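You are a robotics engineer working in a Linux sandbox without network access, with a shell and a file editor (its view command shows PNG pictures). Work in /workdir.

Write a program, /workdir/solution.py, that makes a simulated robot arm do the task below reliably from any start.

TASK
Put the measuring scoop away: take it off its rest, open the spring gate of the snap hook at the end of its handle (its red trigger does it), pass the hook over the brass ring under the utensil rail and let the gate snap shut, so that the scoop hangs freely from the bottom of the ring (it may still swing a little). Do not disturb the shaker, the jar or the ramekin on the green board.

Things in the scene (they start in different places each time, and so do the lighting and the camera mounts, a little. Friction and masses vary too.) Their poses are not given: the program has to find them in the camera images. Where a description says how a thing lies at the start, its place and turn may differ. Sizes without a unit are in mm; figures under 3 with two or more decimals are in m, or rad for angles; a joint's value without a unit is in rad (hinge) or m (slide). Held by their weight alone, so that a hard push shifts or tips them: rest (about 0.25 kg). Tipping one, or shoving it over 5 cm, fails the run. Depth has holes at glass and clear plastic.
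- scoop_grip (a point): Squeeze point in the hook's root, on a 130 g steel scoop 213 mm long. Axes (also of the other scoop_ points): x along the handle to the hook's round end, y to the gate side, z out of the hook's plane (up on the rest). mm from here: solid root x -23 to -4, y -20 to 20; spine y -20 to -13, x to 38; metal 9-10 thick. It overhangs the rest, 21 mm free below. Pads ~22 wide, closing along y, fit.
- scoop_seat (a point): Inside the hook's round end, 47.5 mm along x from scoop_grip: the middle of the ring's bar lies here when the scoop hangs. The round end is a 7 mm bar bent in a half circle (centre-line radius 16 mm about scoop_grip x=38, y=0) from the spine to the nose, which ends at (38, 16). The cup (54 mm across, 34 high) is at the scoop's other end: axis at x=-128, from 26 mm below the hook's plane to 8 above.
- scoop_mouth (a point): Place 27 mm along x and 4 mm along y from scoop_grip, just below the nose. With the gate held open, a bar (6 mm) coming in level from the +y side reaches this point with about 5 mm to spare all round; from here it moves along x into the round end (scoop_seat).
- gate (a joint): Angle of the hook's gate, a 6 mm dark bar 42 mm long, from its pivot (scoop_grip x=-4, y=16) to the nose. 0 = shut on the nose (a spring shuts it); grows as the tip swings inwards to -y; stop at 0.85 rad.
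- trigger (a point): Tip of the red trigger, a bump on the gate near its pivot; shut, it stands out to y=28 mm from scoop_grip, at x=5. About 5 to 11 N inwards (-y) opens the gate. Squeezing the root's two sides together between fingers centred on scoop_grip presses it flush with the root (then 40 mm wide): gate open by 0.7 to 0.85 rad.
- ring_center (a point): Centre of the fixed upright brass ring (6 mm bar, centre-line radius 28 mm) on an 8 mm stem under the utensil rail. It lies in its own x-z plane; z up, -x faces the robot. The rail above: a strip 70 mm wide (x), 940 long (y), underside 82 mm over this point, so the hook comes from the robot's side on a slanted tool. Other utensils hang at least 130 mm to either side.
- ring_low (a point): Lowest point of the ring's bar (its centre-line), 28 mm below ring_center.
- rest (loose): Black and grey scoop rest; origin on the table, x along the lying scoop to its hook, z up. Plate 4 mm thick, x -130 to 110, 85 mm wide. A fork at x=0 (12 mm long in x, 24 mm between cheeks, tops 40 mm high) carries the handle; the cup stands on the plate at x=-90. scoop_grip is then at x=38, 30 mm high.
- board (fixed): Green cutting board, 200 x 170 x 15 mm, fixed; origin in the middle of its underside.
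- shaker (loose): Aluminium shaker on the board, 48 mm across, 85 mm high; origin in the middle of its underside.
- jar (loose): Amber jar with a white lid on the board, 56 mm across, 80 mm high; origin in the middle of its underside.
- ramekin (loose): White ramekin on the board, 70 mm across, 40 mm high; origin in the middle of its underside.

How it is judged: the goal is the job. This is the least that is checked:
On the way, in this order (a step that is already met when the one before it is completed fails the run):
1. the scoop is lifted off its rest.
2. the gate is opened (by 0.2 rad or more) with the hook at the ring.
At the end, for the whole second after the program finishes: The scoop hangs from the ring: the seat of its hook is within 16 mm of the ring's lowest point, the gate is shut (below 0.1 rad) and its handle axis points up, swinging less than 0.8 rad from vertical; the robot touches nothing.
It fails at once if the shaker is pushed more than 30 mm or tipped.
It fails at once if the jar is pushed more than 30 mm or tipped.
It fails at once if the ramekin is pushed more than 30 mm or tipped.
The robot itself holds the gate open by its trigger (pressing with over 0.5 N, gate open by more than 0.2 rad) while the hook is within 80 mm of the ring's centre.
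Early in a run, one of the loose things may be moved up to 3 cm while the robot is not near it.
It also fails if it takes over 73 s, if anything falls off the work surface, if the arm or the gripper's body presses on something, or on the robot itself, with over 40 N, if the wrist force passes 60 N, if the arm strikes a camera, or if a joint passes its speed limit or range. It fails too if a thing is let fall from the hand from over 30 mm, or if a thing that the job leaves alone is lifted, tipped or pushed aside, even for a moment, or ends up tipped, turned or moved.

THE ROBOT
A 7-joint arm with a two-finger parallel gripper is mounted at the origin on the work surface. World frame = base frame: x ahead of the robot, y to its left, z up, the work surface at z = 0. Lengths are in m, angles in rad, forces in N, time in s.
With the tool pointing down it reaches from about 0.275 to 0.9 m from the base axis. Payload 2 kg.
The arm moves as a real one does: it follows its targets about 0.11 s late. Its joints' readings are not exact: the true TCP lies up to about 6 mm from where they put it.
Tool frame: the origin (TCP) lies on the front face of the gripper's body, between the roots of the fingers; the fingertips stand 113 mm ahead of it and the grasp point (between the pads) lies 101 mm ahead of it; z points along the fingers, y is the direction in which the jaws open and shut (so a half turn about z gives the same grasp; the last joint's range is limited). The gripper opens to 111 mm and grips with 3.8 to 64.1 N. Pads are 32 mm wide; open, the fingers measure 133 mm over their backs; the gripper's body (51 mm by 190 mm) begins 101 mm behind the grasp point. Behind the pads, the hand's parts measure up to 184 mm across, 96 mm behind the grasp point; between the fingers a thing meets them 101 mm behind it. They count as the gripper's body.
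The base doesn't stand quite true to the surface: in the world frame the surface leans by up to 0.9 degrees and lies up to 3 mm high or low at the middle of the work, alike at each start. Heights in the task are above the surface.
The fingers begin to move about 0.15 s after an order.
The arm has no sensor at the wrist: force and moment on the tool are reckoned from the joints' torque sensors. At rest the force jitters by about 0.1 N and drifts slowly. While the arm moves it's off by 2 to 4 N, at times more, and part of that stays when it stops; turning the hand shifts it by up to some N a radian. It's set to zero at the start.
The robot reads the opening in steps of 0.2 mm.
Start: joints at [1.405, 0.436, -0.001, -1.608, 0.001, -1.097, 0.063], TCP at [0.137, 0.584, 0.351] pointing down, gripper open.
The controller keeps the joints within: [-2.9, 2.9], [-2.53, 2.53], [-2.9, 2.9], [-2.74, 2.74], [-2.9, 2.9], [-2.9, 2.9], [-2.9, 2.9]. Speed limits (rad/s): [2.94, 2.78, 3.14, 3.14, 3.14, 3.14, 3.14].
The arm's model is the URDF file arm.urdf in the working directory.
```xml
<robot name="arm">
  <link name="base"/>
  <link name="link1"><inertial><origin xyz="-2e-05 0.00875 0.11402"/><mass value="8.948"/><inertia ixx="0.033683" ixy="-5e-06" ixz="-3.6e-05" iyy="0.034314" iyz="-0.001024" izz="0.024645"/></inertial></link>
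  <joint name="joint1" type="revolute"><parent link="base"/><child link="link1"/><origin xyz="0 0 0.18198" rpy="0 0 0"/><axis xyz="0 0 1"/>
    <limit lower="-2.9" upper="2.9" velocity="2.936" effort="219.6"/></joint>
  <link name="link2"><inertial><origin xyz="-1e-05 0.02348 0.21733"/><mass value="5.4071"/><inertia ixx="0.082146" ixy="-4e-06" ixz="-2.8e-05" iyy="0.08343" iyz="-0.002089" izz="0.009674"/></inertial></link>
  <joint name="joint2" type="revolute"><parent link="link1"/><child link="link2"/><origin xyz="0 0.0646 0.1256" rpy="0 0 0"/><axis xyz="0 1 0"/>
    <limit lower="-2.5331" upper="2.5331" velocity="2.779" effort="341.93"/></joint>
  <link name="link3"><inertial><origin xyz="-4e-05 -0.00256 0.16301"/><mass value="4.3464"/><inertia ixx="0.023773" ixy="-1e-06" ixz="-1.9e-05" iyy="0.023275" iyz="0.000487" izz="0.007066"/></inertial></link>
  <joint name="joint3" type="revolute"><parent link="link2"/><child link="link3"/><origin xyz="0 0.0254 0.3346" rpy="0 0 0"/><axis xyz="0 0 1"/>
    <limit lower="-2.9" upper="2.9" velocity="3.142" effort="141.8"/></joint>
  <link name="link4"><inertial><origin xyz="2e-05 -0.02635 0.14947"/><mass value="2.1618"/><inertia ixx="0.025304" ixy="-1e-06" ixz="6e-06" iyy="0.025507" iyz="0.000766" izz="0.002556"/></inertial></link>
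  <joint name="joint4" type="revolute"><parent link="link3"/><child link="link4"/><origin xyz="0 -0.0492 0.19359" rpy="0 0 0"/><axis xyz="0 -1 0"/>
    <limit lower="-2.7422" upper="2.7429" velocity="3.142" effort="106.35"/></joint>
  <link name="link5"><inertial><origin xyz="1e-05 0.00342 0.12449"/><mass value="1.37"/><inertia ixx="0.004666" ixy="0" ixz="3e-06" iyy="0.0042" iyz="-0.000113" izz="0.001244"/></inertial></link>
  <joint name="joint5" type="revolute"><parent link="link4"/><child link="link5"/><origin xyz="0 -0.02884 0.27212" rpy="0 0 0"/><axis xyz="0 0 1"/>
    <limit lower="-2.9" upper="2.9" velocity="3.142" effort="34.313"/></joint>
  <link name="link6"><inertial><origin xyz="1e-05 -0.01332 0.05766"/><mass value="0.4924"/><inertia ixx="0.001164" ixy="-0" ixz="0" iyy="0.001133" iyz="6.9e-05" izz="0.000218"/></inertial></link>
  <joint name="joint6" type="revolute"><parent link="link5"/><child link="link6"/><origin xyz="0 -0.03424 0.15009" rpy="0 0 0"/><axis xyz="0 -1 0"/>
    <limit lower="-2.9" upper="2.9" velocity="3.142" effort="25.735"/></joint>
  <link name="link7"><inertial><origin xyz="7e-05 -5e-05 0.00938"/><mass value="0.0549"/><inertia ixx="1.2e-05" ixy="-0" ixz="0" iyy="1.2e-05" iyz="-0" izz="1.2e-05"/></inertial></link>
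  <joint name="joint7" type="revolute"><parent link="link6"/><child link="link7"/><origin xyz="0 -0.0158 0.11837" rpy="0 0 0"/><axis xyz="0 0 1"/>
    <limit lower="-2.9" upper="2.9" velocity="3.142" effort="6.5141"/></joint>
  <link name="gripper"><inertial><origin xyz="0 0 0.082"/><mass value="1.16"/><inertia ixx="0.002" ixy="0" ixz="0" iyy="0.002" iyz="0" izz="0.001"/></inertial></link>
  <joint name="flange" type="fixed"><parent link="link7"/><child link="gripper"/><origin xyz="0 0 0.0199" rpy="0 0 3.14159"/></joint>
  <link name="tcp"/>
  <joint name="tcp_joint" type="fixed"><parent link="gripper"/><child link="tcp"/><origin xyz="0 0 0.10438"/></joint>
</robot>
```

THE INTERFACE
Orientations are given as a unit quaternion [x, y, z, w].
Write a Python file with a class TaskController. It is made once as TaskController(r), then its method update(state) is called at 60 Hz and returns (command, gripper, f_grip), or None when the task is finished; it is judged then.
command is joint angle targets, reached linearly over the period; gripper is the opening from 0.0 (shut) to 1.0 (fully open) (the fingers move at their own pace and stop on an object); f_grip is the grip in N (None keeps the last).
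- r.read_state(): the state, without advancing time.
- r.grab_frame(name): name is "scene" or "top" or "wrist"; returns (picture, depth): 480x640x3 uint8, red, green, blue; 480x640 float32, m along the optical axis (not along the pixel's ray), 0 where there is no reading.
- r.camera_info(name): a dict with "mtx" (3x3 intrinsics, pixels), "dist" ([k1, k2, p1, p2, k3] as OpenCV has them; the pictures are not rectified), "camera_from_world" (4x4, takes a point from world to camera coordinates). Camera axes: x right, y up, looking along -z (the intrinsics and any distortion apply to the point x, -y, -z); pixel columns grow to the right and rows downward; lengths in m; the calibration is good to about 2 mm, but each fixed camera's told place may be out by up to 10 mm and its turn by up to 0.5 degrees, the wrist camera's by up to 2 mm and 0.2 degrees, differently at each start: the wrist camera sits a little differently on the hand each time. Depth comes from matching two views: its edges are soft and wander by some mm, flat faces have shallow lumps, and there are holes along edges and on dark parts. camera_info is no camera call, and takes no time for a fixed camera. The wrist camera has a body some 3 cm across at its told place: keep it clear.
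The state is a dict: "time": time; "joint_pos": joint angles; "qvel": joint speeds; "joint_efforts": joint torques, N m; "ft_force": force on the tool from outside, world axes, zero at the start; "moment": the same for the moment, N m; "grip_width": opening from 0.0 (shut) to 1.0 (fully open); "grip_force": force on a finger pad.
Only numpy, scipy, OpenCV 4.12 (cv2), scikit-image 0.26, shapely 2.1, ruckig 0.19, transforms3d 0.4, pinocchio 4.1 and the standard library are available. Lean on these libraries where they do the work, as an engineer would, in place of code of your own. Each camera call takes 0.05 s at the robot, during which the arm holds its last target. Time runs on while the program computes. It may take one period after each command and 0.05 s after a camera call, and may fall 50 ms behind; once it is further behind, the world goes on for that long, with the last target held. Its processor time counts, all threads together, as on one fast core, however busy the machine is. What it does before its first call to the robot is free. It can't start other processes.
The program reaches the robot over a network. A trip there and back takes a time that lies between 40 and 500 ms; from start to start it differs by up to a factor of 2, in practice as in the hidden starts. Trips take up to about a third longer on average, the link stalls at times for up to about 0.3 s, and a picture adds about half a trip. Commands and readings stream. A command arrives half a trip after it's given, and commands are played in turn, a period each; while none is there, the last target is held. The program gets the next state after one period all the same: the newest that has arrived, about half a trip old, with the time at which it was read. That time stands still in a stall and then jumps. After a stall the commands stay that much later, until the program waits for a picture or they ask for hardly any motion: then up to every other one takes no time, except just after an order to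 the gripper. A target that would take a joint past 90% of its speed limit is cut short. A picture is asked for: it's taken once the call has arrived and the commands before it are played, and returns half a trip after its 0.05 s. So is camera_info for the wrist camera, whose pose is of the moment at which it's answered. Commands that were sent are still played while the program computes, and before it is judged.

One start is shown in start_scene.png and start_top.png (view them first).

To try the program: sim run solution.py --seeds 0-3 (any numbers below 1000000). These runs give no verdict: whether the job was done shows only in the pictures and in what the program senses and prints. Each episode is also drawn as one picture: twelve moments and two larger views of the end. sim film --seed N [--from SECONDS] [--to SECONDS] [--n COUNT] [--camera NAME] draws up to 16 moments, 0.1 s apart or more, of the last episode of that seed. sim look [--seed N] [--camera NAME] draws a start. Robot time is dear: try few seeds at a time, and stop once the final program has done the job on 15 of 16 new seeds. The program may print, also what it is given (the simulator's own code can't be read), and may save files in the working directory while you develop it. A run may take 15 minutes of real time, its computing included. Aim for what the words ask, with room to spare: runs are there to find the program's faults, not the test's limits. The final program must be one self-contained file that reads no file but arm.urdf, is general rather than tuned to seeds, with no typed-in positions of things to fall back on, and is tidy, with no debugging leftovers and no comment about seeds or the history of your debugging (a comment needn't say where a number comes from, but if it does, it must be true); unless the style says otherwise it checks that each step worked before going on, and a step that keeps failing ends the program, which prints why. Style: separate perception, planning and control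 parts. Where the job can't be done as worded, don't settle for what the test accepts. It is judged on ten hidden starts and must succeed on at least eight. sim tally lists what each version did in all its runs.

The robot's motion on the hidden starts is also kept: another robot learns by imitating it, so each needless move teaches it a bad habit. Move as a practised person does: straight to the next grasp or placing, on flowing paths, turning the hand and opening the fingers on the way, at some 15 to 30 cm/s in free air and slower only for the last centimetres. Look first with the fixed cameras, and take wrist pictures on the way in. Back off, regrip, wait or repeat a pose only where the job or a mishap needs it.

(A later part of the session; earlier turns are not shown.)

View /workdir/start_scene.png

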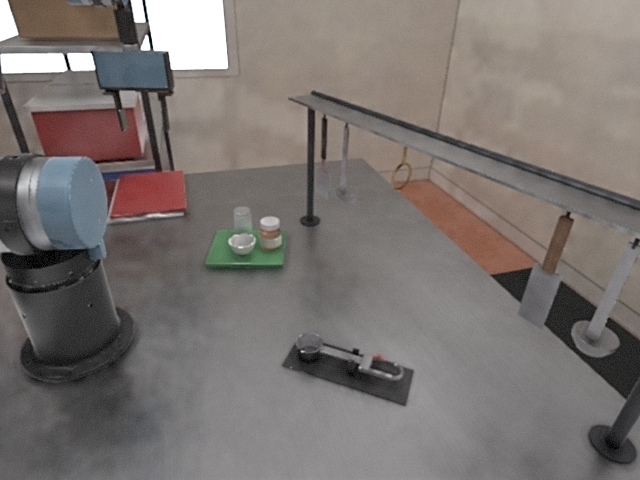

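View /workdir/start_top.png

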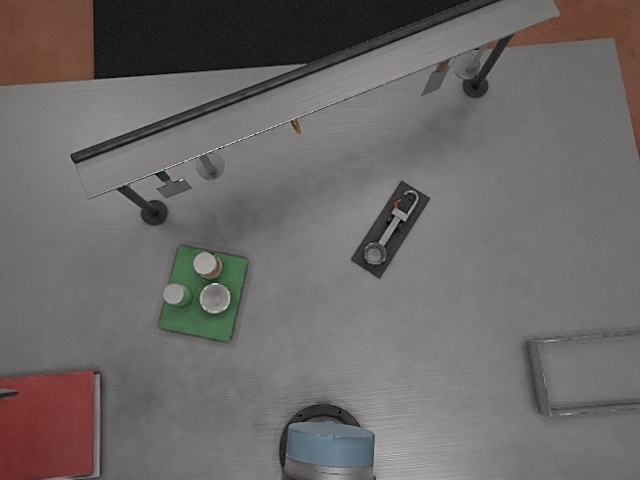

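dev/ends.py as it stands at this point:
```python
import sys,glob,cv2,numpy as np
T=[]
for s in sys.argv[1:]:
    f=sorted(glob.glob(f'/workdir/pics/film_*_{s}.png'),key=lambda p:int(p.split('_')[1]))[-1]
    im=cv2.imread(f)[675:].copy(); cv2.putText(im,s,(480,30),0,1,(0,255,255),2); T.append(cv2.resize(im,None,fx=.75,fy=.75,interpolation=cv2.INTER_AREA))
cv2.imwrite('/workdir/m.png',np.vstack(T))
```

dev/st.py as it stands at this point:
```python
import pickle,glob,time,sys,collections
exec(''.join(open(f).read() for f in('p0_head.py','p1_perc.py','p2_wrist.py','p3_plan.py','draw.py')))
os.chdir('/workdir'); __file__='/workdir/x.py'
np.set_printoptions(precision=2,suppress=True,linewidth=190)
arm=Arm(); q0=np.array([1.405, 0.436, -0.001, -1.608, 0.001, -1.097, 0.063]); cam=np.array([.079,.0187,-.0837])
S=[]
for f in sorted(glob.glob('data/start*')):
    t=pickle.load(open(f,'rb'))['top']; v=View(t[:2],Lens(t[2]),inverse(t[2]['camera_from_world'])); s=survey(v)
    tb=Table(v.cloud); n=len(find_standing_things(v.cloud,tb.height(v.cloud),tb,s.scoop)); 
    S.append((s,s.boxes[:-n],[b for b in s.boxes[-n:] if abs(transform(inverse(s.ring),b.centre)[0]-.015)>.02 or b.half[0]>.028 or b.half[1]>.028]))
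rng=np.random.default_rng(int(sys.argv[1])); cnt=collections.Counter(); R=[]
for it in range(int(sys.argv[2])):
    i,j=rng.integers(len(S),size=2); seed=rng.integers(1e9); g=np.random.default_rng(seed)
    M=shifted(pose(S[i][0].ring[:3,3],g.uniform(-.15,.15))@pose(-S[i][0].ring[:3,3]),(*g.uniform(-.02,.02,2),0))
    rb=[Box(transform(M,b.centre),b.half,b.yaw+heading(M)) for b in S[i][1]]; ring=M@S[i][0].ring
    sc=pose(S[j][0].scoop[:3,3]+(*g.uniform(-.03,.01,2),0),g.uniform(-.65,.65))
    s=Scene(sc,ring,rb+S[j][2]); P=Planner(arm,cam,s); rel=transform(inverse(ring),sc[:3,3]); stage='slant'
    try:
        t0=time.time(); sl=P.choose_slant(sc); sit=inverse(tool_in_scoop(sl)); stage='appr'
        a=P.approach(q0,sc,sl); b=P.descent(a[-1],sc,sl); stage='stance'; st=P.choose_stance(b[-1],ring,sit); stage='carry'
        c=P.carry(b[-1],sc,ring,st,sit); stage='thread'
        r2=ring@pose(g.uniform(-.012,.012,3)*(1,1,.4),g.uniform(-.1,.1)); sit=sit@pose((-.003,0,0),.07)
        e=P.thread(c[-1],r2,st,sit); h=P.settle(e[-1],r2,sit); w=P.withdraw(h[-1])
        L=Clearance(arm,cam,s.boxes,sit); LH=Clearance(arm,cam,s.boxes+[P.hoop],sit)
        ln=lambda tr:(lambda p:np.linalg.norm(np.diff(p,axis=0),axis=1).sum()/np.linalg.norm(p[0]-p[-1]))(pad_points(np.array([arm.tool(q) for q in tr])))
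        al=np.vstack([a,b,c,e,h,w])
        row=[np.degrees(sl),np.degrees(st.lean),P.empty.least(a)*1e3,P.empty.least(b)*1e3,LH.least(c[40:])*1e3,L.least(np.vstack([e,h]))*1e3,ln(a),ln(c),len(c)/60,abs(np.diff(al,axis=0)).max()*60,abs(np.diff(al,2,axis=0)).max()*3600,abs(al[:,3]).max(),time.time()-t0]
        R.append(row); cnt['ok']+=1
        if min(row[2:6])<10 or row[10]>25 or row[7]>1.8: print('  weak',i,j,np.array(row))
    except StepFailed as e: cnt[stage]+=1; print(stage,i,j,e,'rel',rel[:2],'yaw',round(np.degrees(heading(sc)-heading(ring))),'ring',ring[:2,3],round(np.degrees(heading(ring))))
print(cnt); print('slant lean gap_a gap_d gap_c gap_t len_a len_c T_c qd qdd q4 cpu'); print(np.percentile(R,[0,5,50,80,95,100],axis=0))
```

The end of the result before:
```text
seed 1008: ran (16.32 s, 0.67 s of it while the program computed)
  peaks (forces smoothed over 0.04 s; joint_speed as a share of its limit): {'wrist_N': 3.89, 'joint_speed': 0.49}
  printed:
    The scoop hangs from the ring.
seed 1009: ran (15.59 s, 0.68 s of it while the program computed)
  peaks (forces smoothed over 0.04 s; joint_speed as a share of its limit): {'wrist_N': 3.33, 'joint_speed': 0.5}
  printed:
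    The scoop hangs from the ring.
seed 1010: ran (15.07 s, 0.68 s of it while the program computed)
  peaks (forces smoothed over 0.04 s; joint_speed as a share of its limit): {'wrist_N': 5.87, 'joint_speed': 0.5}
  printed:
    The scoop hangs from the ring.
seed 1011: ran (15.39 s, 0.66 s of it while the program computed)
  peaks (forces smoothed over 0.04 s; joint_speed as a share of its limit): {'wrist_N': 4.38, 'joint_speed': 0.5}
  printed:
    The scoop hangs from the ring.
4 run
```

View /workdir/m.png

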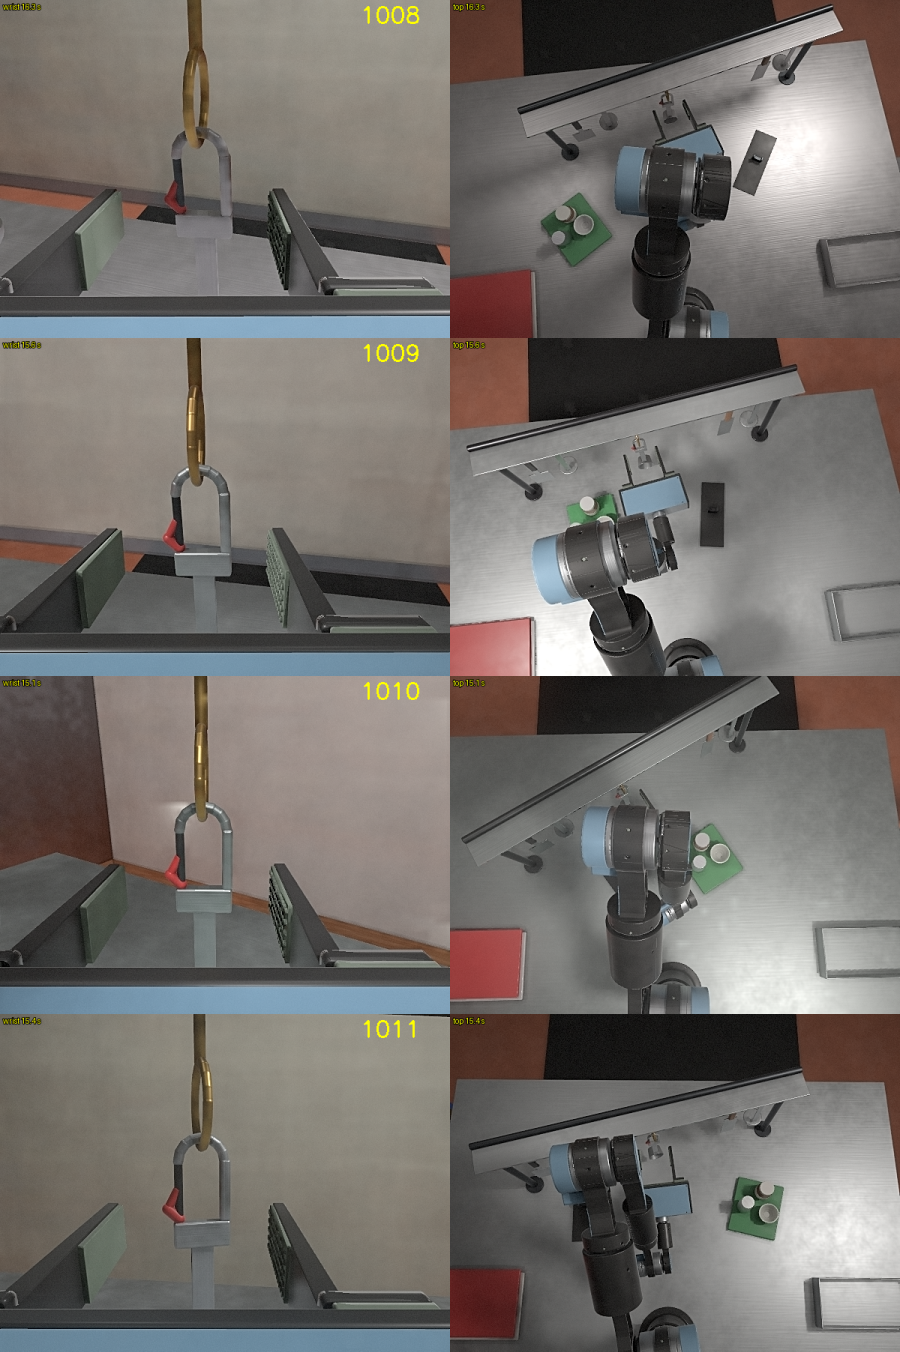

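```bash
cd /workdir; sim run solution.py --seeds 1012-1015 | grep -v drawn; python3 dev/ends.py 1012 1013 1014 1015; sim tally
```

View /workdir/m.png

```text
seed 1012: ran (15.12 s, 0.68 s of it while the program computed)
  peaks (forces smoothed over 0.04 s; joint_speed as a share of its limit): {'wrist_N': 3.53, 'joint_speed': 0.5}
  printed:
    The scoop hangs from the ring.
seed 1013: ran (15.96 s, 0.68 s of it while the program computed)
  peaks (forces smoothed over 0.04 s; joint_speed as a share of its limit): {'wrist_N': 2.66, 'joint_speed': 0.49}
  printed:
    The scoop hangs from the ring.
seed 1014: ran (15.99 s, 0.65 s of it while the program computed)
  peaks (forces smoothed over 0.04 s; joint_speed as a share of its limit): {'wrist_N': 5.95, 'joint_speed': 0.5}
  printed:
    The scoop hangs from the ring.
seed 1015: ran (15.88 s, 0.75 s of it while the program computed)
  peaks (forces smoothed over 0.04 s; joint_speed as a share of its limit): {'wrist_N': 3.12, 'joint_speed': 0.49}
  printed:
    The scoop hangs from the ring.
4 run
version 1, dev/grab.py: 8 runs, on seeds 0-7; peak wrist force 0 N, highest fall 0 mm, largest shift of a thing to be left alone 0 mm
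version 2, dev/grab.py: 8 runs, on seeds 102,107-109,111,117,121,123; peak wrist force 0 N, highest fall 0 mm, largest shift of a thing to be left alone 0 mm
version 3, probe.py: 2 runs, on seeds 4,109; peak wrist force 4 N, highest fall 0 mm, largest shift of a thing to be left alone 1 mm
version 4, trial.py: 2 runs, on seeds 0,107; peak wrist force 6 N, highest fall 2 mm, largest shift of a thing to be left alone 0 mm
version 5, trial.py: 4 runs, on seeds 7,102,107,111; peak wrist force 5 N, highest fall 2 mm, largest shift of a thing to be left alone 0 mm
version 6, trial.py: 4 runs, on seeds 102,210,220,250; peak wrist force 5 N, highest fall 0 mm, largest shift of a thing to be left alone 29 mm
version 7, trial.py: 1 runs, on seeds 210; peak wrist force 40 N, highest fall 0 mm, largest shift of a thing to be left alone 0 mm
version 8, trial.py: 1 runs, on seeds 210; peak wrist force 4 N, highest fall 0 mm, largest shift of a thing to be left alone 2 mm
version 9, solution.py as it stands: 16 runs, on seeds 1000-1015; peak wrist force 7 N, highest fall 1 mm, largest shift of a thing to be left alone 2 mm
```

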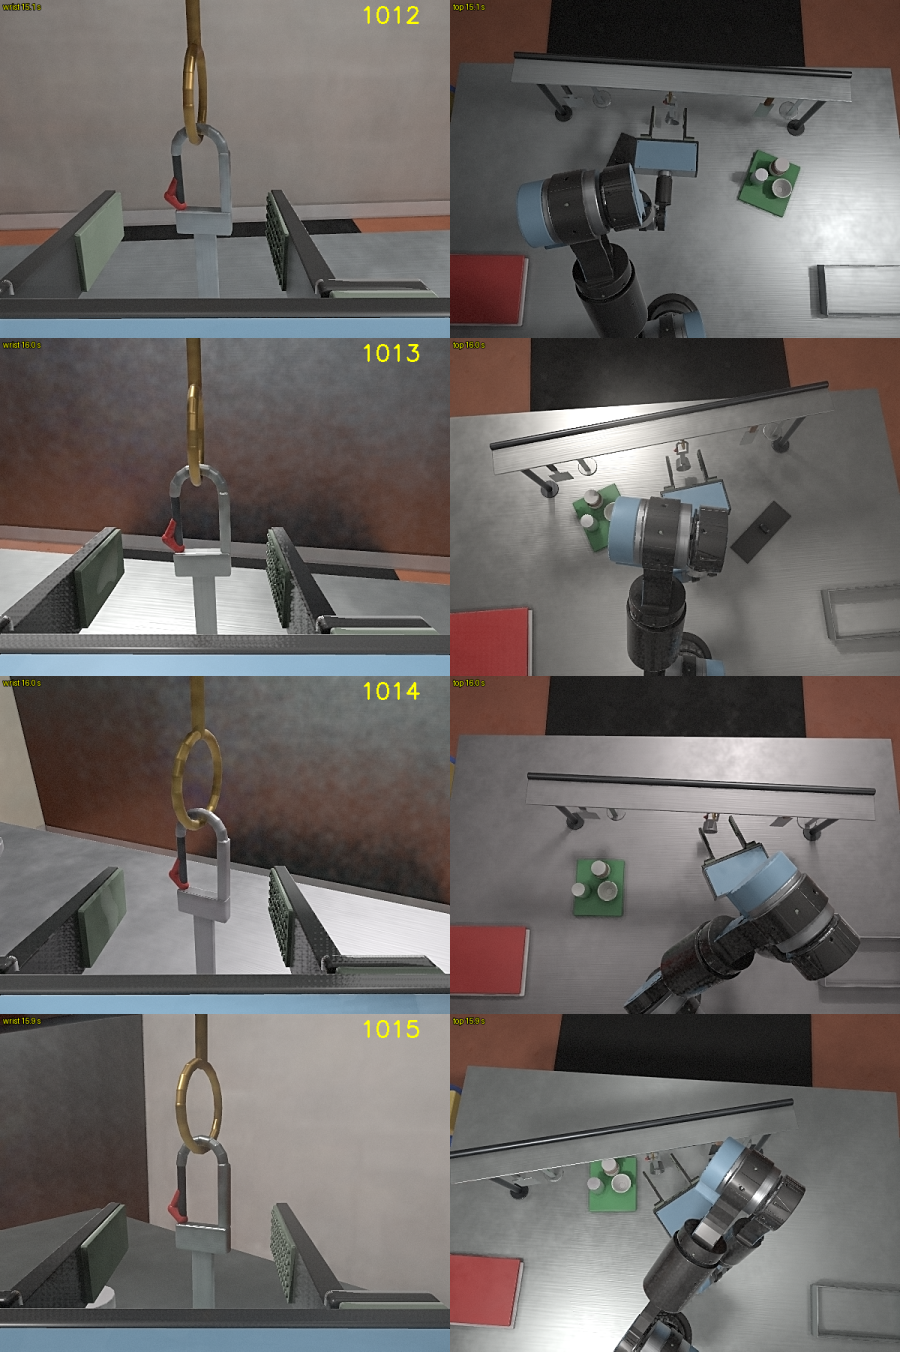

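```bash
cd /workdir; ls -t pics | head -40; sim film --help 2>&1 | head -20; for s in 102 220 250; do sim film --seed $s --camera top --n 12; done
```

```text
film_46_1015.png
film_46_1014.png
film_46_1013.png
film_46_1012.png
film_42_1011.png
film_42_1010.png
film_42_1009.png
film_42_1008.png
film_38_1007.png
film_38_1006.png
film_38_1005.png
film_38_1004.png
film_34_1003.png
film_34_1002.png
film_34_1001.png
film_34_1000.png
film_30_210.png
part_9_210.png
part_8_210.png
part_7_210.png
film_29_210.png
look_98.png
film_28_250.png
film_28_220.png
film_28_102.png
look_97.png
look_96.png
look_95.png
look_94.png
look_93.png
look_92.png
look_91.png
look_90.png
look_89.png
look_88.png
look_87.png
look_86.png
look_85.png
look_84.png
look_83.png
usage: sim film [-h] [--seed SEED] [--from START] [--to STOP] [--n N]
                [--camera CAMERA]

options:
  -h, --help       show this help message and exit
  --seed SEED
  --from START
  --to STOP
  --n N
  --camera CAMERA
picture: /workdir/pics/part_10_102.png
picture: /workdir/pics/part_11_220.png
picture: /workdir/pics/part_12_250.png
```

View /workdir/pics/part_10_102.png

View /workdir/pics/part_11_220.png

View /workdir/pics/part_12_250.png

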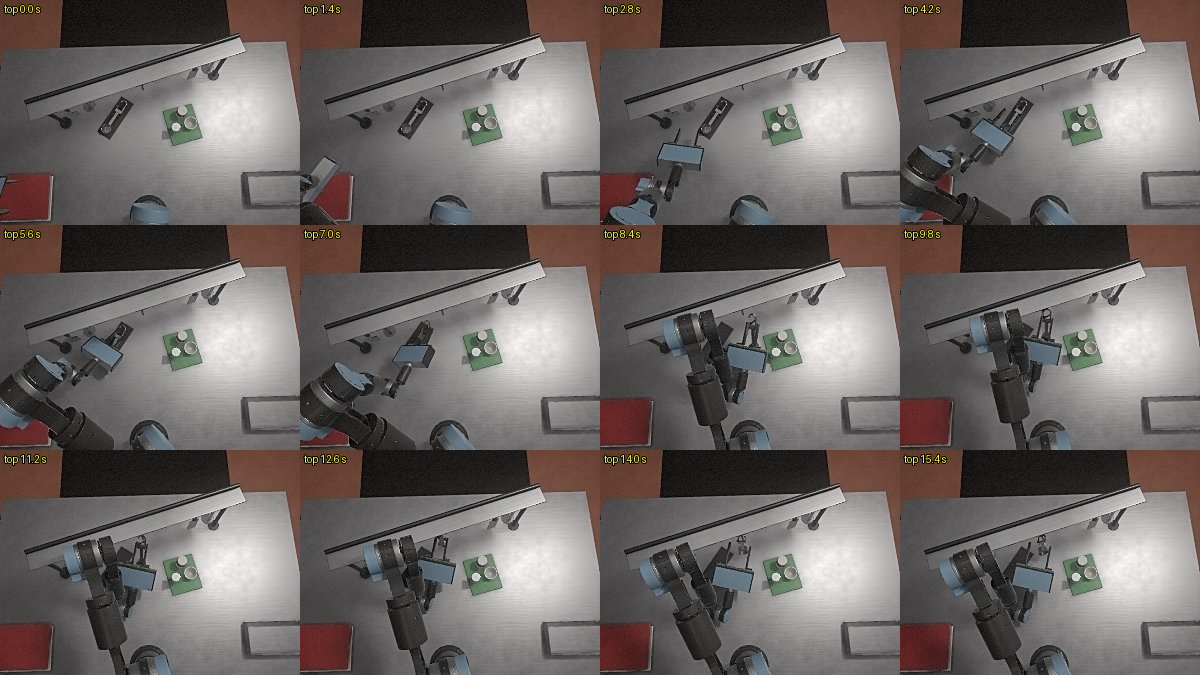

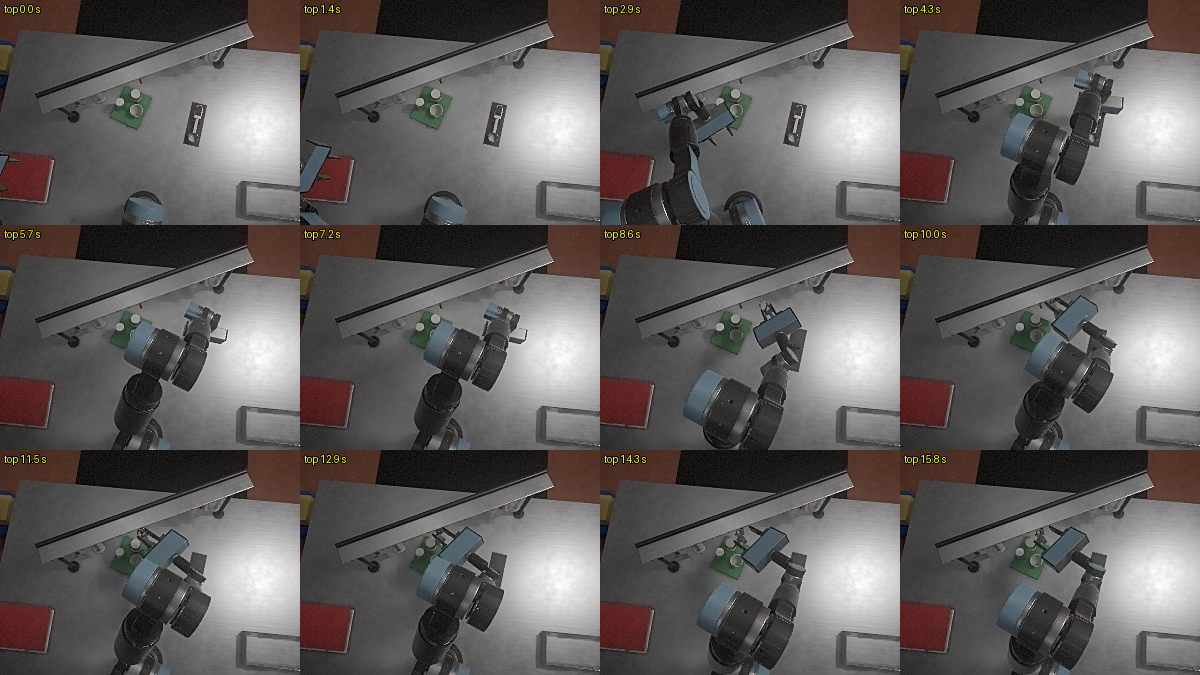

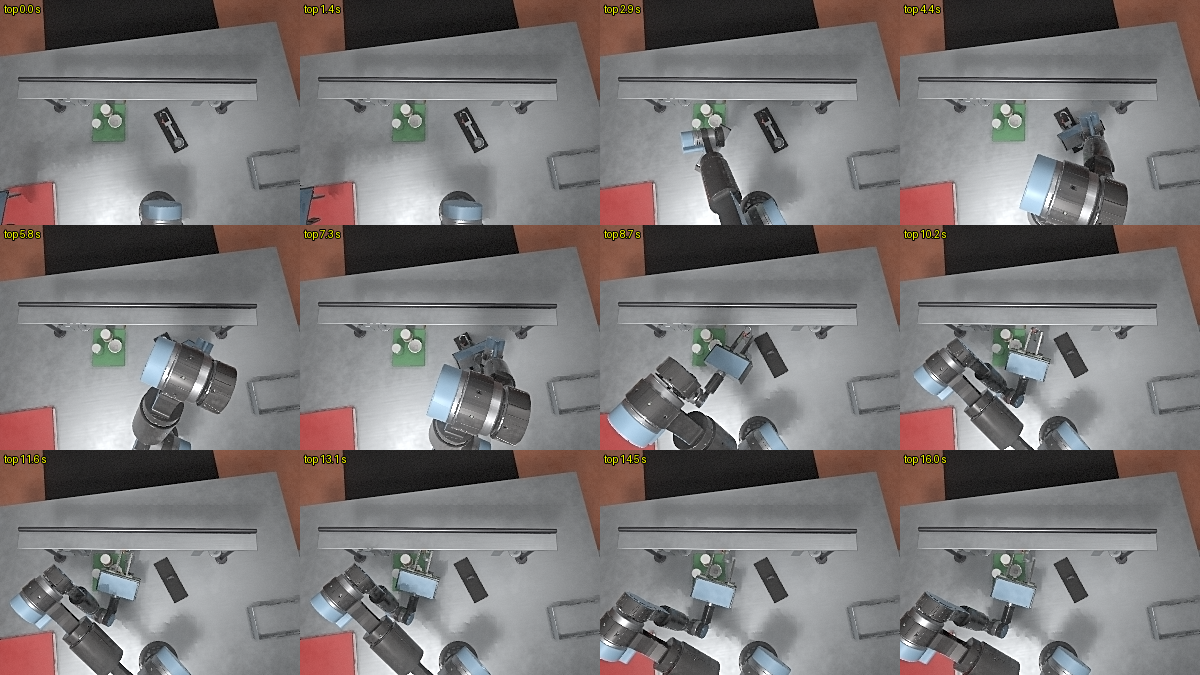

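```bash
cd /workdir; for s in 102 220 250; do sim film --seed $s --camera top --n 2; sim film --seed $s --camera scene --n 2; done; python3 -c "
import cv2,glob
for f in sorted(glob.glob('pics/part_1[3-8]_*')): print(f,cv2.imread(f).shape)"
```

```text
picture: /workdir/pics/part_13_102.png
picture: /workdir/pics/part_14_102.png
picture: /workdir/pics/part_15_220.png
picture: /workdir/pics/part_16_220.png
picture: /workdir/pics/part_17_250.png
picture: /workdir/pics/part_18_250.png
pics/part_13_102.png (450, 1200, 3)
pics/part_14_102.png (450, 1200, 3)
pics/part_15_220.png (450, 1200, 3)
pics/part_16_220.png (450, 1200, 3)
pics/part_17_250.png (450, 1200, 3)
pics/part_18_250.png (450, 1200, 3)
```

```bash
cd /workdir; python3 -c "
import cv2,glob,numpy as np
R=[]
for f in sorted(glob.glob('pics/part_1[3-8]_*')):
    im=cv2.imread(f); a,b=im[:,:600],im[:,600:]
    R.append(np.hstack([a,b,np.clip(cv2.absdiff(a,b).astype(int)*3,0,255).astype(np.uint8)]))
cv2.imwrite('m.png',np.vstack(R[0::2])); cv2.imwrite('m2.png',np.vstack(R[1::2]))"
```

View /workdir/m.png

View /workdir/m2.png

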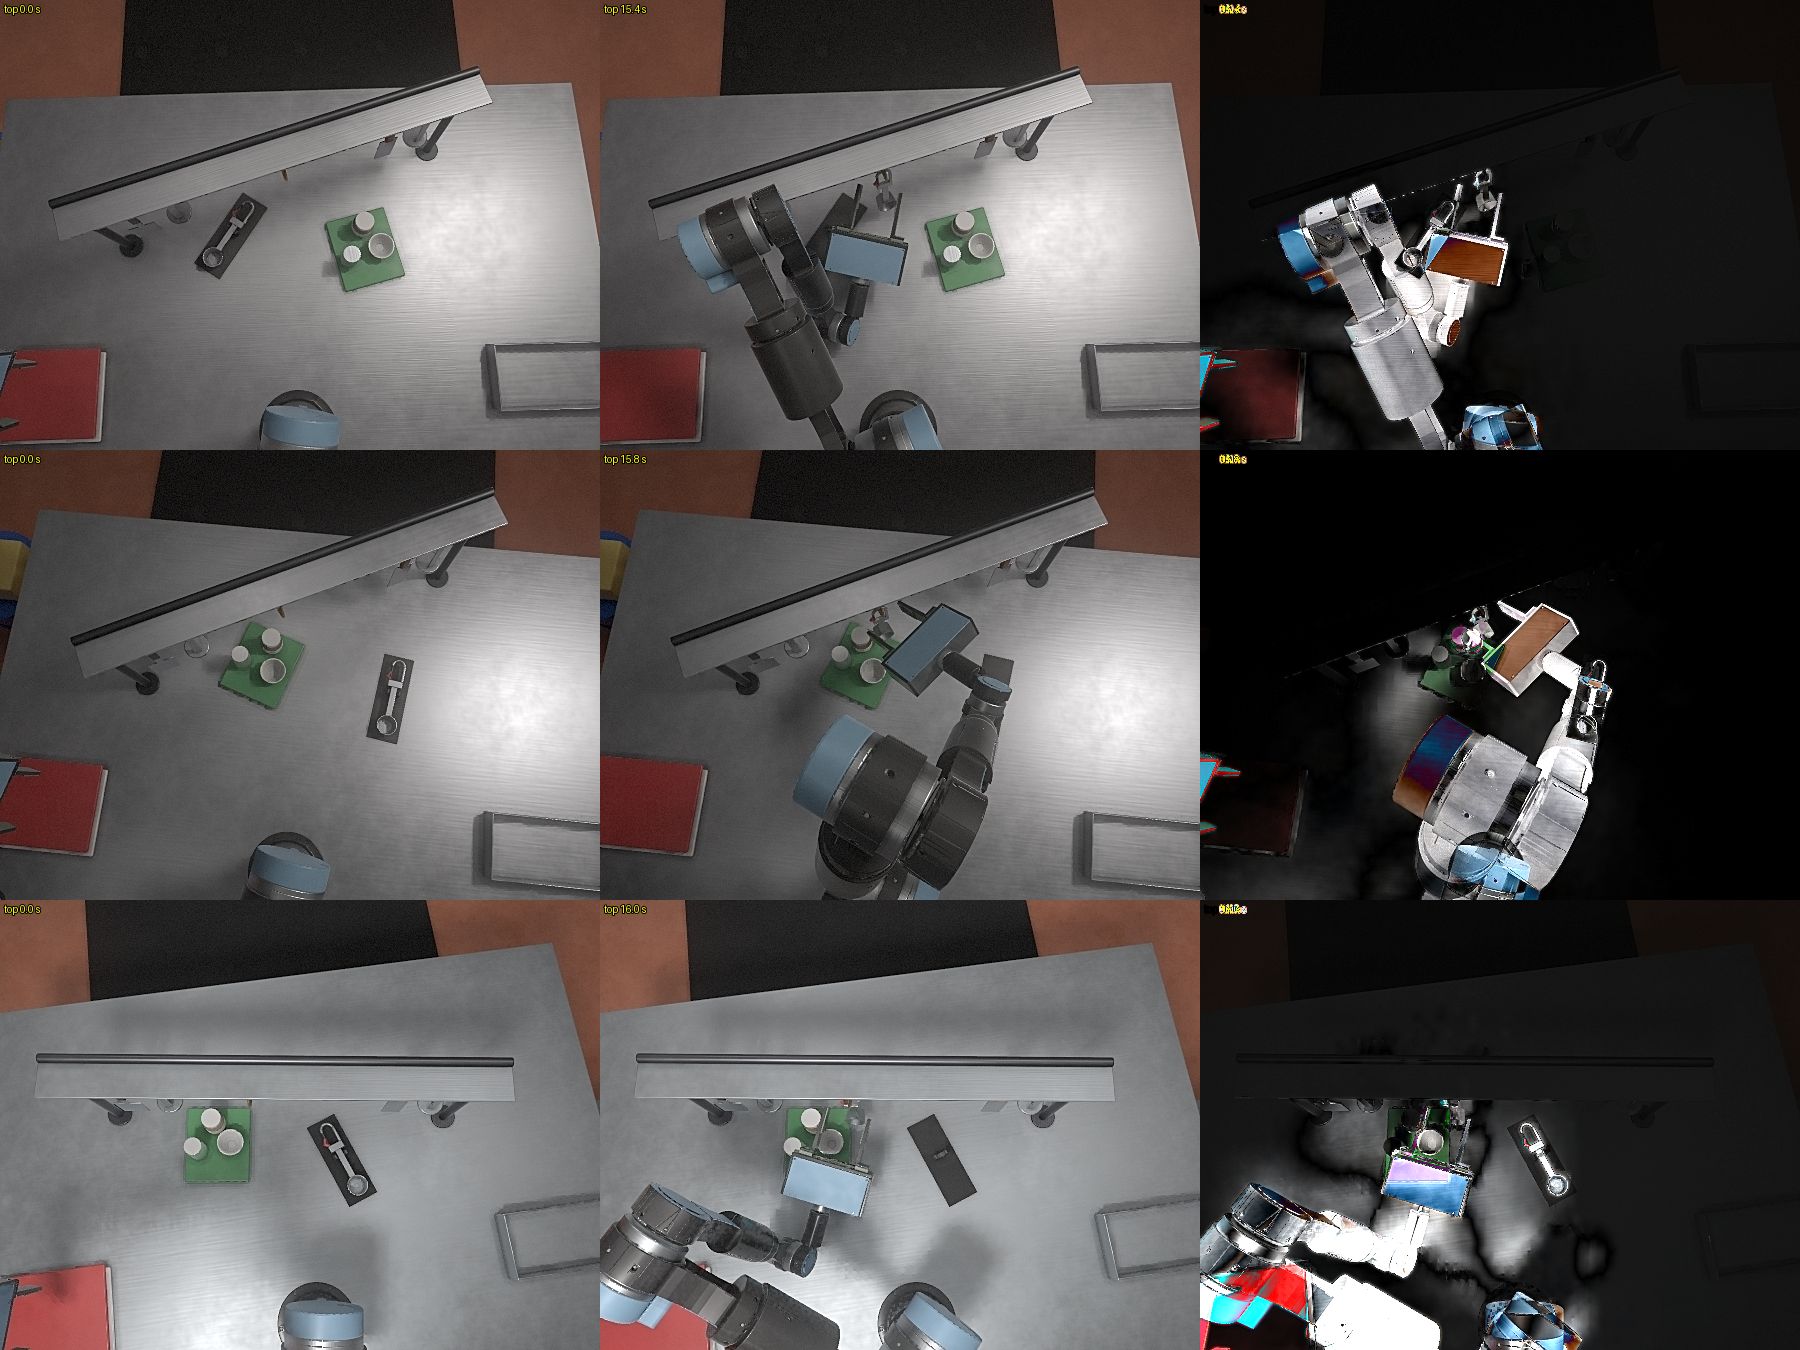

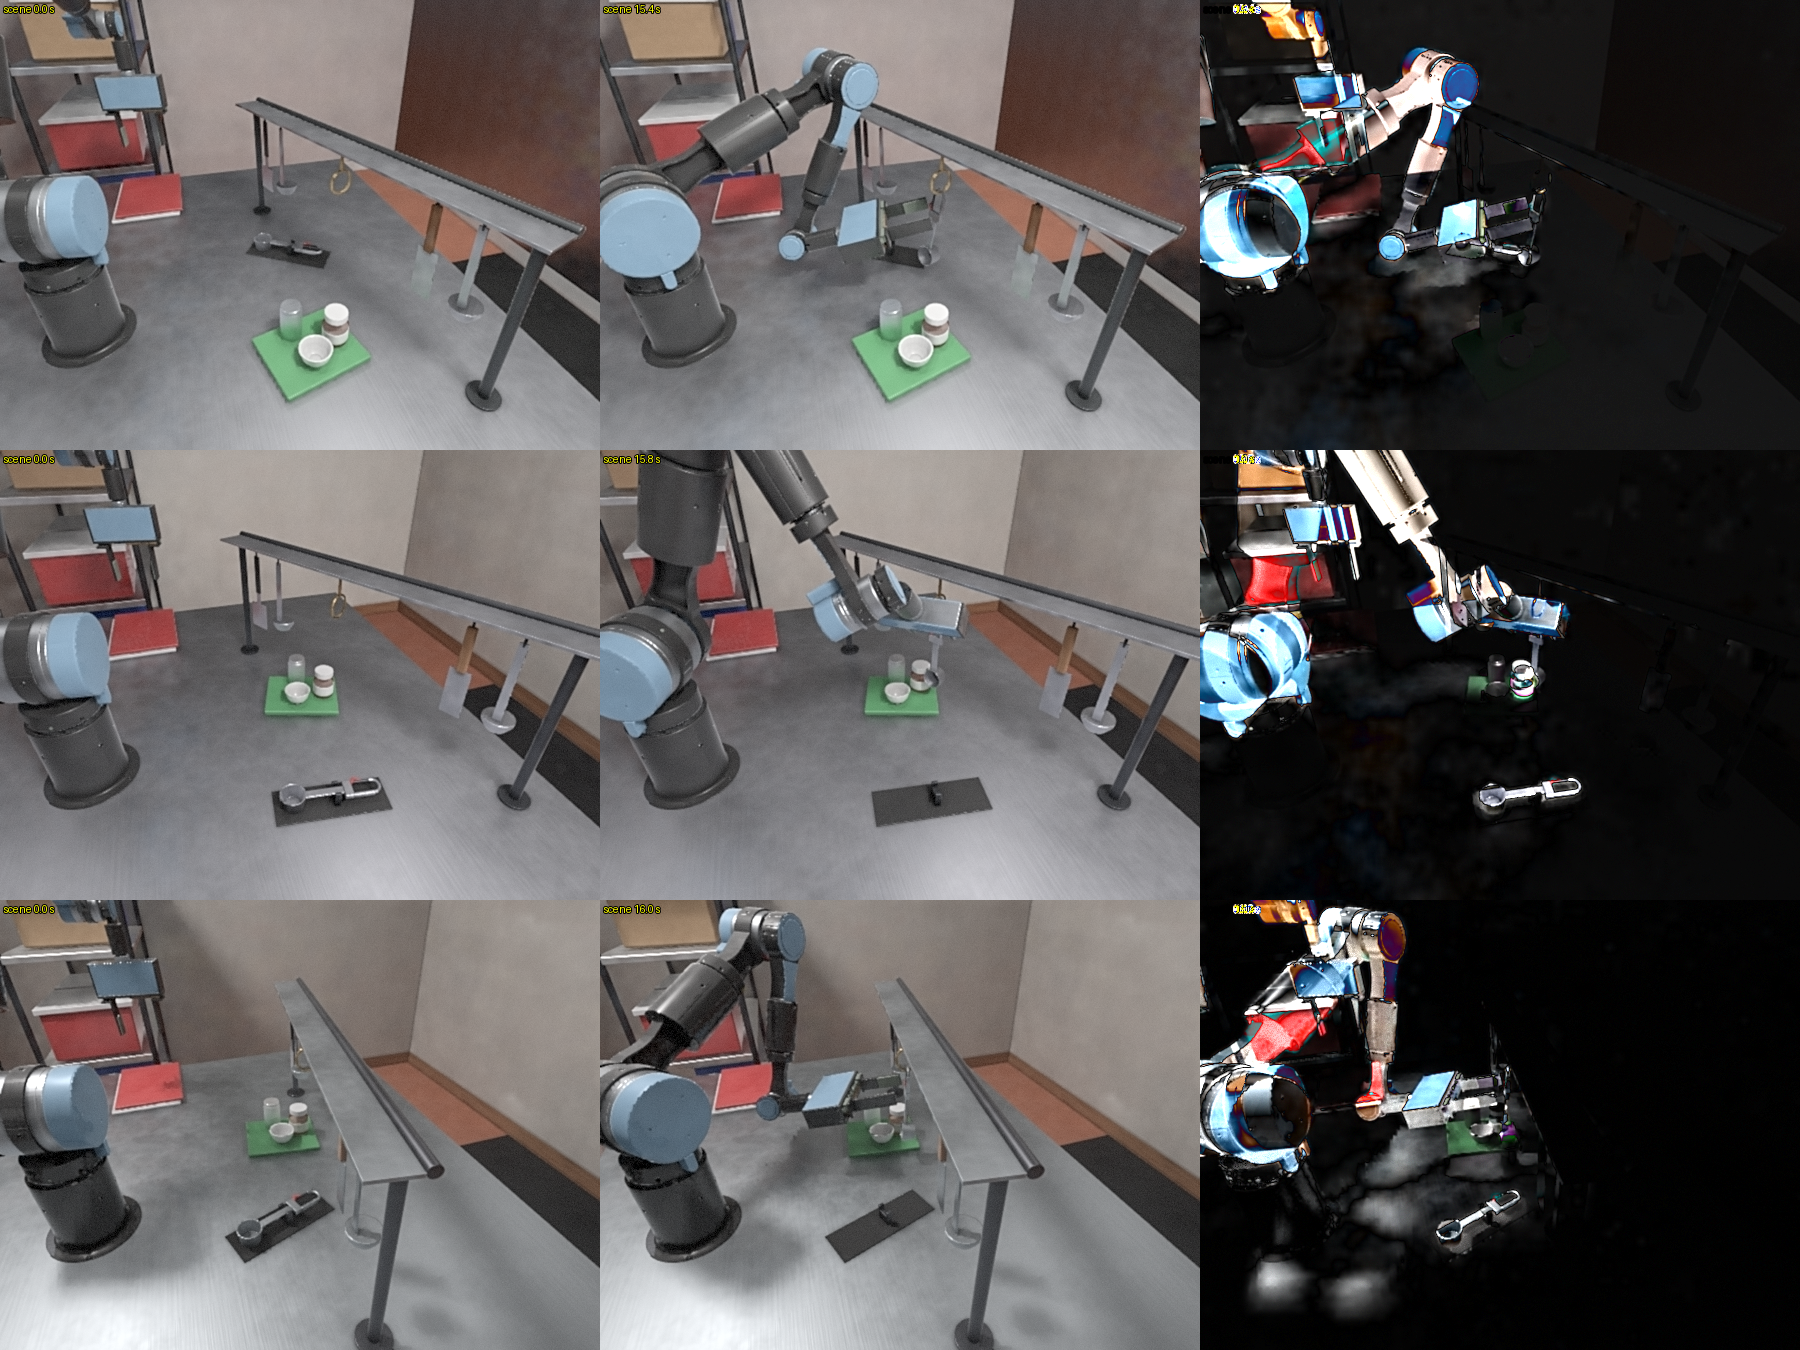

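```bash
cd /workdir; sim film --seed 220 --camera scene --from 9 --to 15 --n 16; cat dev/rec.py; ls dev data
```

```text
picture: /workdir/pics/part_19_220.png

import pickle,time
_lines=[]
def DBG(*a): print('  dbg',*[round(float(x),3) if not isinstance(x,str) else x for x in a])
def desc(A,B):
    D=inverse(A)@B; return np.r_[D[:3,3]*1000,np.degrees(pin.log3(D[:3,:3]))].round(1)
class Rec:
    def __init__(s,r): s.r=r; s.frames=[]; s.infos={}
    def read_state(s): return s.r.read_state()
    def camera_info(s,n): s.infos[n]=s.r.camera_info(n); return s.infos[n]
    def grab_frame(s,n):
        f=s.r.grab_frame(n); s.frames.append((n,f,s.r.read_state())); return f
_ring=[]; _ch=check_hanging
def check_hanging(v,r): _ring.append(r); return _ch(v,r)
_T=TaskController
class TaskController(_T):
    def __init__(s,r):
        s.rec=Rec(r); s.log=[]; _T.__init__(s,s.rec); s.extra=None
    def update(s,st):
        if s.extra is None:
            out=_T.update(s,st)
            if out is not None:
                s.log.append((st,out[0],out[1])); return out
            s.extra=0; print('  end at',st['time'])
        for _ in range(EXTRA if _ring else 0):
            fr=s.rec.r.grab_frame('wrist'); T=s.arm.tool(s.rec.r.read_state()['joint_pos'])
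            try: _ch(View(fr,s.wrist_lens,T@s.wrist_mount),_ring[0])
            except StepFailed as e: print('   extra',e)
        f='/workdir/data/run_%d.pkl'%time.time_ns(); print(f)
        pickle.dump(dict(frames=s.rec.frames,infos=s.rec.infos,log=s.log,mount=s.wrist_mount),open(f,'wb'))
data:
probe_1799220692241447294.pkl
probe_1799220693616045993.pkl
run_1799220953242094685.pkl
run_1799220954626488678.pkl
run_1799221308863757042.pkl
run_1799221309701396150.pkl
run_1799221309781795160.pkl
run_1799221310484870187.pkl
run_1799221501283469259.pkl
run_1799221508164914803.pkl
run_1799221508180801557.pkl
run_1799221508648735684.pkl
run_1799221596760863261.pkl
run_1799221791929900075.pkl
start_1799220075370441816.pkl
start_1799220075416827775.pkl
start_1799220075427176241.pkl
start_1799220075456713585.pkl
start_1799220078084413040.pkl
start_1799220078212961542.pkl
start_1799220078472672869.pkl
start_1799220078560405790.pkl
start_1799220328976218668.pkl
start_1799220329000827464.pkl
start_1799220329015098506.pkl
start_1799220329036018767.pkl
start_1799220330900494645.pkl
start_1799220330922593568.pkl
start_1799220330946428663.pkl
start_1799220330959593233.pkl

dev:
c.py
draw.py
ends.py
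ff.py
grab.py
mk.sh
p0_head.py
p1_perc.py
p2_wrist.py
p3_plan.py
p4_ctrl.py
p4_probe.py
rec.py
rp.py
st.py
st2.py
t1.py
t10.py
t11.py
t12.py
t2.py
t3.py
t4.py
t5.py
t6.py
t7.py
t8.py
t9.py
v.py
v2.py
v3.py
```

View /workdir/pics/part_19_220.png

```bash
cd /workdir/dev; export OMP_NUM_THREADS=1; cat > t13.py <<'E'
import pickle,glob,time,sys
exec(''.join(open(f).read() for f in('p0_head.py','p1_perc.py','p2_wrist.py','p3_plan.py','draw.py')))
os.chdir('/workdir'); __file__='/workdir/x.py'
np.set_printoptions(precision=3,suppress=True,linewidth=190)
arm=Arm(); DBG=lambda *a:0
D=pickle.load(open('data/run_1799221508164914803.pkl','rb'))
i=D['infos']['top']; s=survey(View(D['frames'][0][1],Lens(i),inverse(i['camera_from_world'])))
print(s.ring[:3,3],heading(s.ring))
for b in s.boxes: print(transform(inverse(s.ring),b.centre),b.half,round(b.yaw-heading(s.ring),2), 'top',(b.centre[2]+b.half[2]).round(3))
L=Clearance(arm,D['mount'][:3,3],s.boxes,inverse(tool_in_scoop(0)))
for st,q,g in D['log'][420::10]:
    T=arm.tool(np.array(st['joint_pos'])); G=L.gaps(arm.frames([np.array(st['joint_pos'])]))[0]
    print(round(st['time'],2),transform(inverse(s.ring),transform(T@inverse(tool_in_scoop(0)),(CUP_X,0,-.009))),G.min().round(3),G.argmin(),np.round(st['ft_force'],1),round(st['grip_width']*111,1))
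E
python3 t13.py
```

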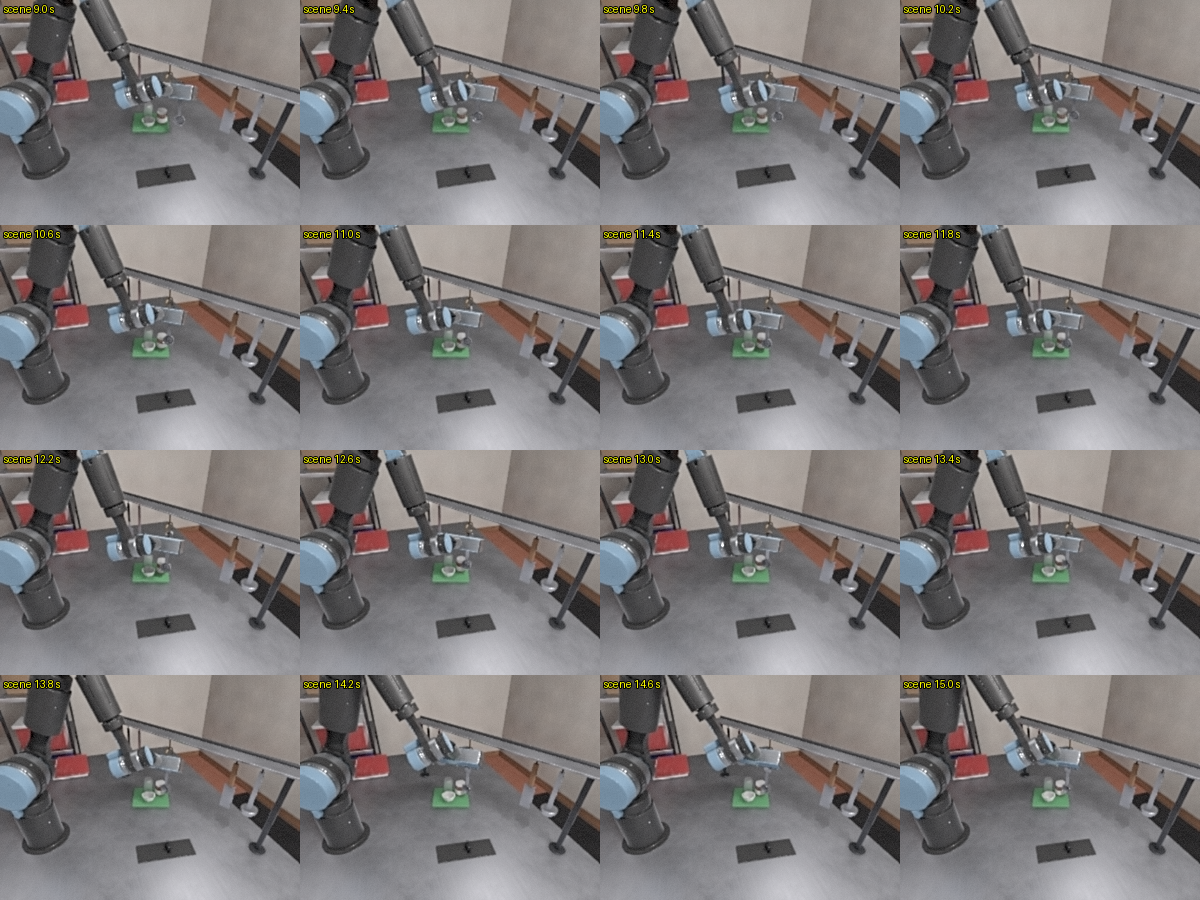

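```text
[0.62  0.08  0.292] 0.46892838995652203
[ 0.133 -0.044  0.087] [0.167 0.461 0.009] 0.0 top 0.387
[ 0.148 -0.482 -0.169] [0.15  0.022 0.25 ] 0.0 top 0.373
[ 0.148  0.395 -0.165] [0.15  0.022 0.25 ] 0.0 top 0.377
[ 0.138 -0.402 -0.032] [0.161 0.03  0.113] 0.0 top 0.374
[ 0.142 -0.317 -0.04 ] [0.158 0.028 0.122] 0.0 top 0.374
[ 0.14   0.215 -0.028] [0.16  0.028 0.113] 0.0 top 0.376
[ 0.144  0.306 -0.043] [0.155 0.031 0.128] 0.0 top 0.377
[-0.216  0.708 -0.325] [0.116 0.113 0.062] -0.43 top 0.03
[-0.046  0.078 -0.329] [0.088 0.107 0.062] 0.76 top 0.025
[-0.762 -0.396 -0.323] [0.129 0.085 0.062] 1.07 top 0.031
[ 0.006 -0.48  -0.332] [0.013 0.034 0.062] 0.65 top 0.022
[ 0.018  0.402 -0.329] [0.018 0.018 0.062] 0.39 top 0.026
[-0.673 -0.402 -0.324] [0.007 0.037 0.062] -0.43 top 0.03
[-0.727 -0.297 -0.306] [0.093 0.044 0.08 ] 0.01 top 0.066
[-0.084  0.06  -0.311] [0.036 0.034 0.08 ] -0.35 top 0.06
[-0.017  0.122 -0.312] [0.028 0.033 0.08 ] 0.79 top 0.06
[-0.004  0.033 -0.313] [0.034 0.024 0.08 ] -0.34 top 0.059
[-0.844 -0.391 -0.306] [0.056 0.005 0.079] 1.05 top 0.065
[ 0.007 -0.479 -0.315] [0.012 0.033 0.08 ] 0.65 top 0.057
[ 0.014  0.4   -0.311] [0.012 0.015 0.08 ] 0.25 top 0.061
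[-0.021  0.125 -0.286] [0.028 0.023 0.105] -0.37 top 0.111
[-0.009  0.035 -0.288] [0.027 0.024 0.104] -0.37 top 0.108
8.03 [-0.259 -0.164 -0.16 ] 0.086 12 [-1.6  1.7 -1.4] 39.3
8.22 [-0.224 -0.164 -0.171] 0.093 12 [-0.3  0.7 -2.7] 39.3
8.38 [-0.19  -0.163 -0.173] 0.094 37 [-1.2  1.5 -2.2] 39.3
8.54 [-0.157 -0.159 -0.171] 0.096 12 [ 1.1  1.7 -0.4] 39.3
8.7 [-0.122 -0.15  -0.168] 0.079 29 [ 0.9  1.3 -2.3] 39.3
8.86 [-0.086 -0.131 -0.167] 0.061 29 [ 1.5  2.5 -1.8] 39.3
9.03 [-0.061 -0.104 -0.166] 0.055 29 [ 1.   1.5 -2.5] 39.3
9.53 [-0.05  -0.085 -0.162] 0.054 29 [ 1.   1.2 -1.9] 39.3
9.72 [-0.05  -0.086 -0.162] 0.054 29 [ 1.1  1.  -1.6] 39.3
9.86 [-0.05  -0.085 -0.162] 0.054 29 [ 1.1  0.1 -1.2] 39.3
10.05 [-0.05  -0.077 -0.165] 0.057 29 [ 1.4  0.8 -2.2] 39.3
10.22 [-0.052 -0.063 -0.166] 0.051 37 [ 1.   2.5 -2.2] 39.3
10.38 [-0.056 -0.05  -0.167] 0.041 37 [ 0.3  2.4 -1.2] 39.3
10.56 [-0.06  -0.042 -0.167] 0.035 37 [ 1.2  1.7 -2.5] 39.3
10.72 [-0.064 -0.035 -0.169] 0.03 37 [ 1.4  1.3 -2.1] 39.3
10.88 [-0.066 -0.031 -0.174] 0.026 37 [ 1.7  2.1 -0.4] 39.3
11.05 [-0.067 -0.032 -0.183] 0.026 37 [ 0.4  1.9 -1.8] 39.3
11.22 [-0.068 -0.032 -0.188] 0.027 37 [ 0.8  1.9 -2.2] 39.3
11.71 [-0.068 -0.033 -0.188] 0.027 37 [ 0.5  2.  -2. ] 39.3
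11.87 [-0.068 -0.033 -0.188] 0.027 37 [ 0.6  2.3 -2.2] 39.5
12.04 [-0.068 -0.033 -0.187] 0.027 37 [ 0.3  2.4 -2.1] 42.6
12.21 [-0.067 -0.033 -0.187] 0.027 37 [ 0.6  2.2 -2.2] 43.7
12.38 [-0.061 -0.028 -0.189] 0.02 37 [ 0.5  2.4 -1.9] 43.7
12.53 [-0.053 -0.022 -0.192] 0.011 37 [ 1.  -1.4  1.4] 43.7
12.7 [-0.049 -0.017 -0.194] 0.006 37 [1.2 1.4 1.6] 43.7
12.84 [-0.048 -0.017 -0.194] 0.005 37 [0.6 1.  2.5] 43.7
13.02 [-0.048 -0.017 -0.195] 0.006 37 [ 1.3  0.8 -0.2] 45.4
13.2 [-0.048 -0.018 -0.195] 0.006 37 [ 1.3  1.5 -0. ] 63.4
13.36 [-0.048 -0.018 -0.195] 0.006 37 [1.3 1.5 0.1] 88.6
13.53 [-0.05  -0.017 -0.195] 0.006 37 [ 1.9  1.5 -1.3] 90.0
13.7 [-0.062 -0.019 -0.188] 0.012 37 [ 1.7  2.2 -2. ] 90.0
13.87 [-0.081 -0.029 -0.171] 0.032 37 [ 0.7  2.7 -0.5] 90.0
14.03 [-0.096 -0.04  -0.157] 0.052 29 [-0.1  1.1 -0.7] 90.0
```

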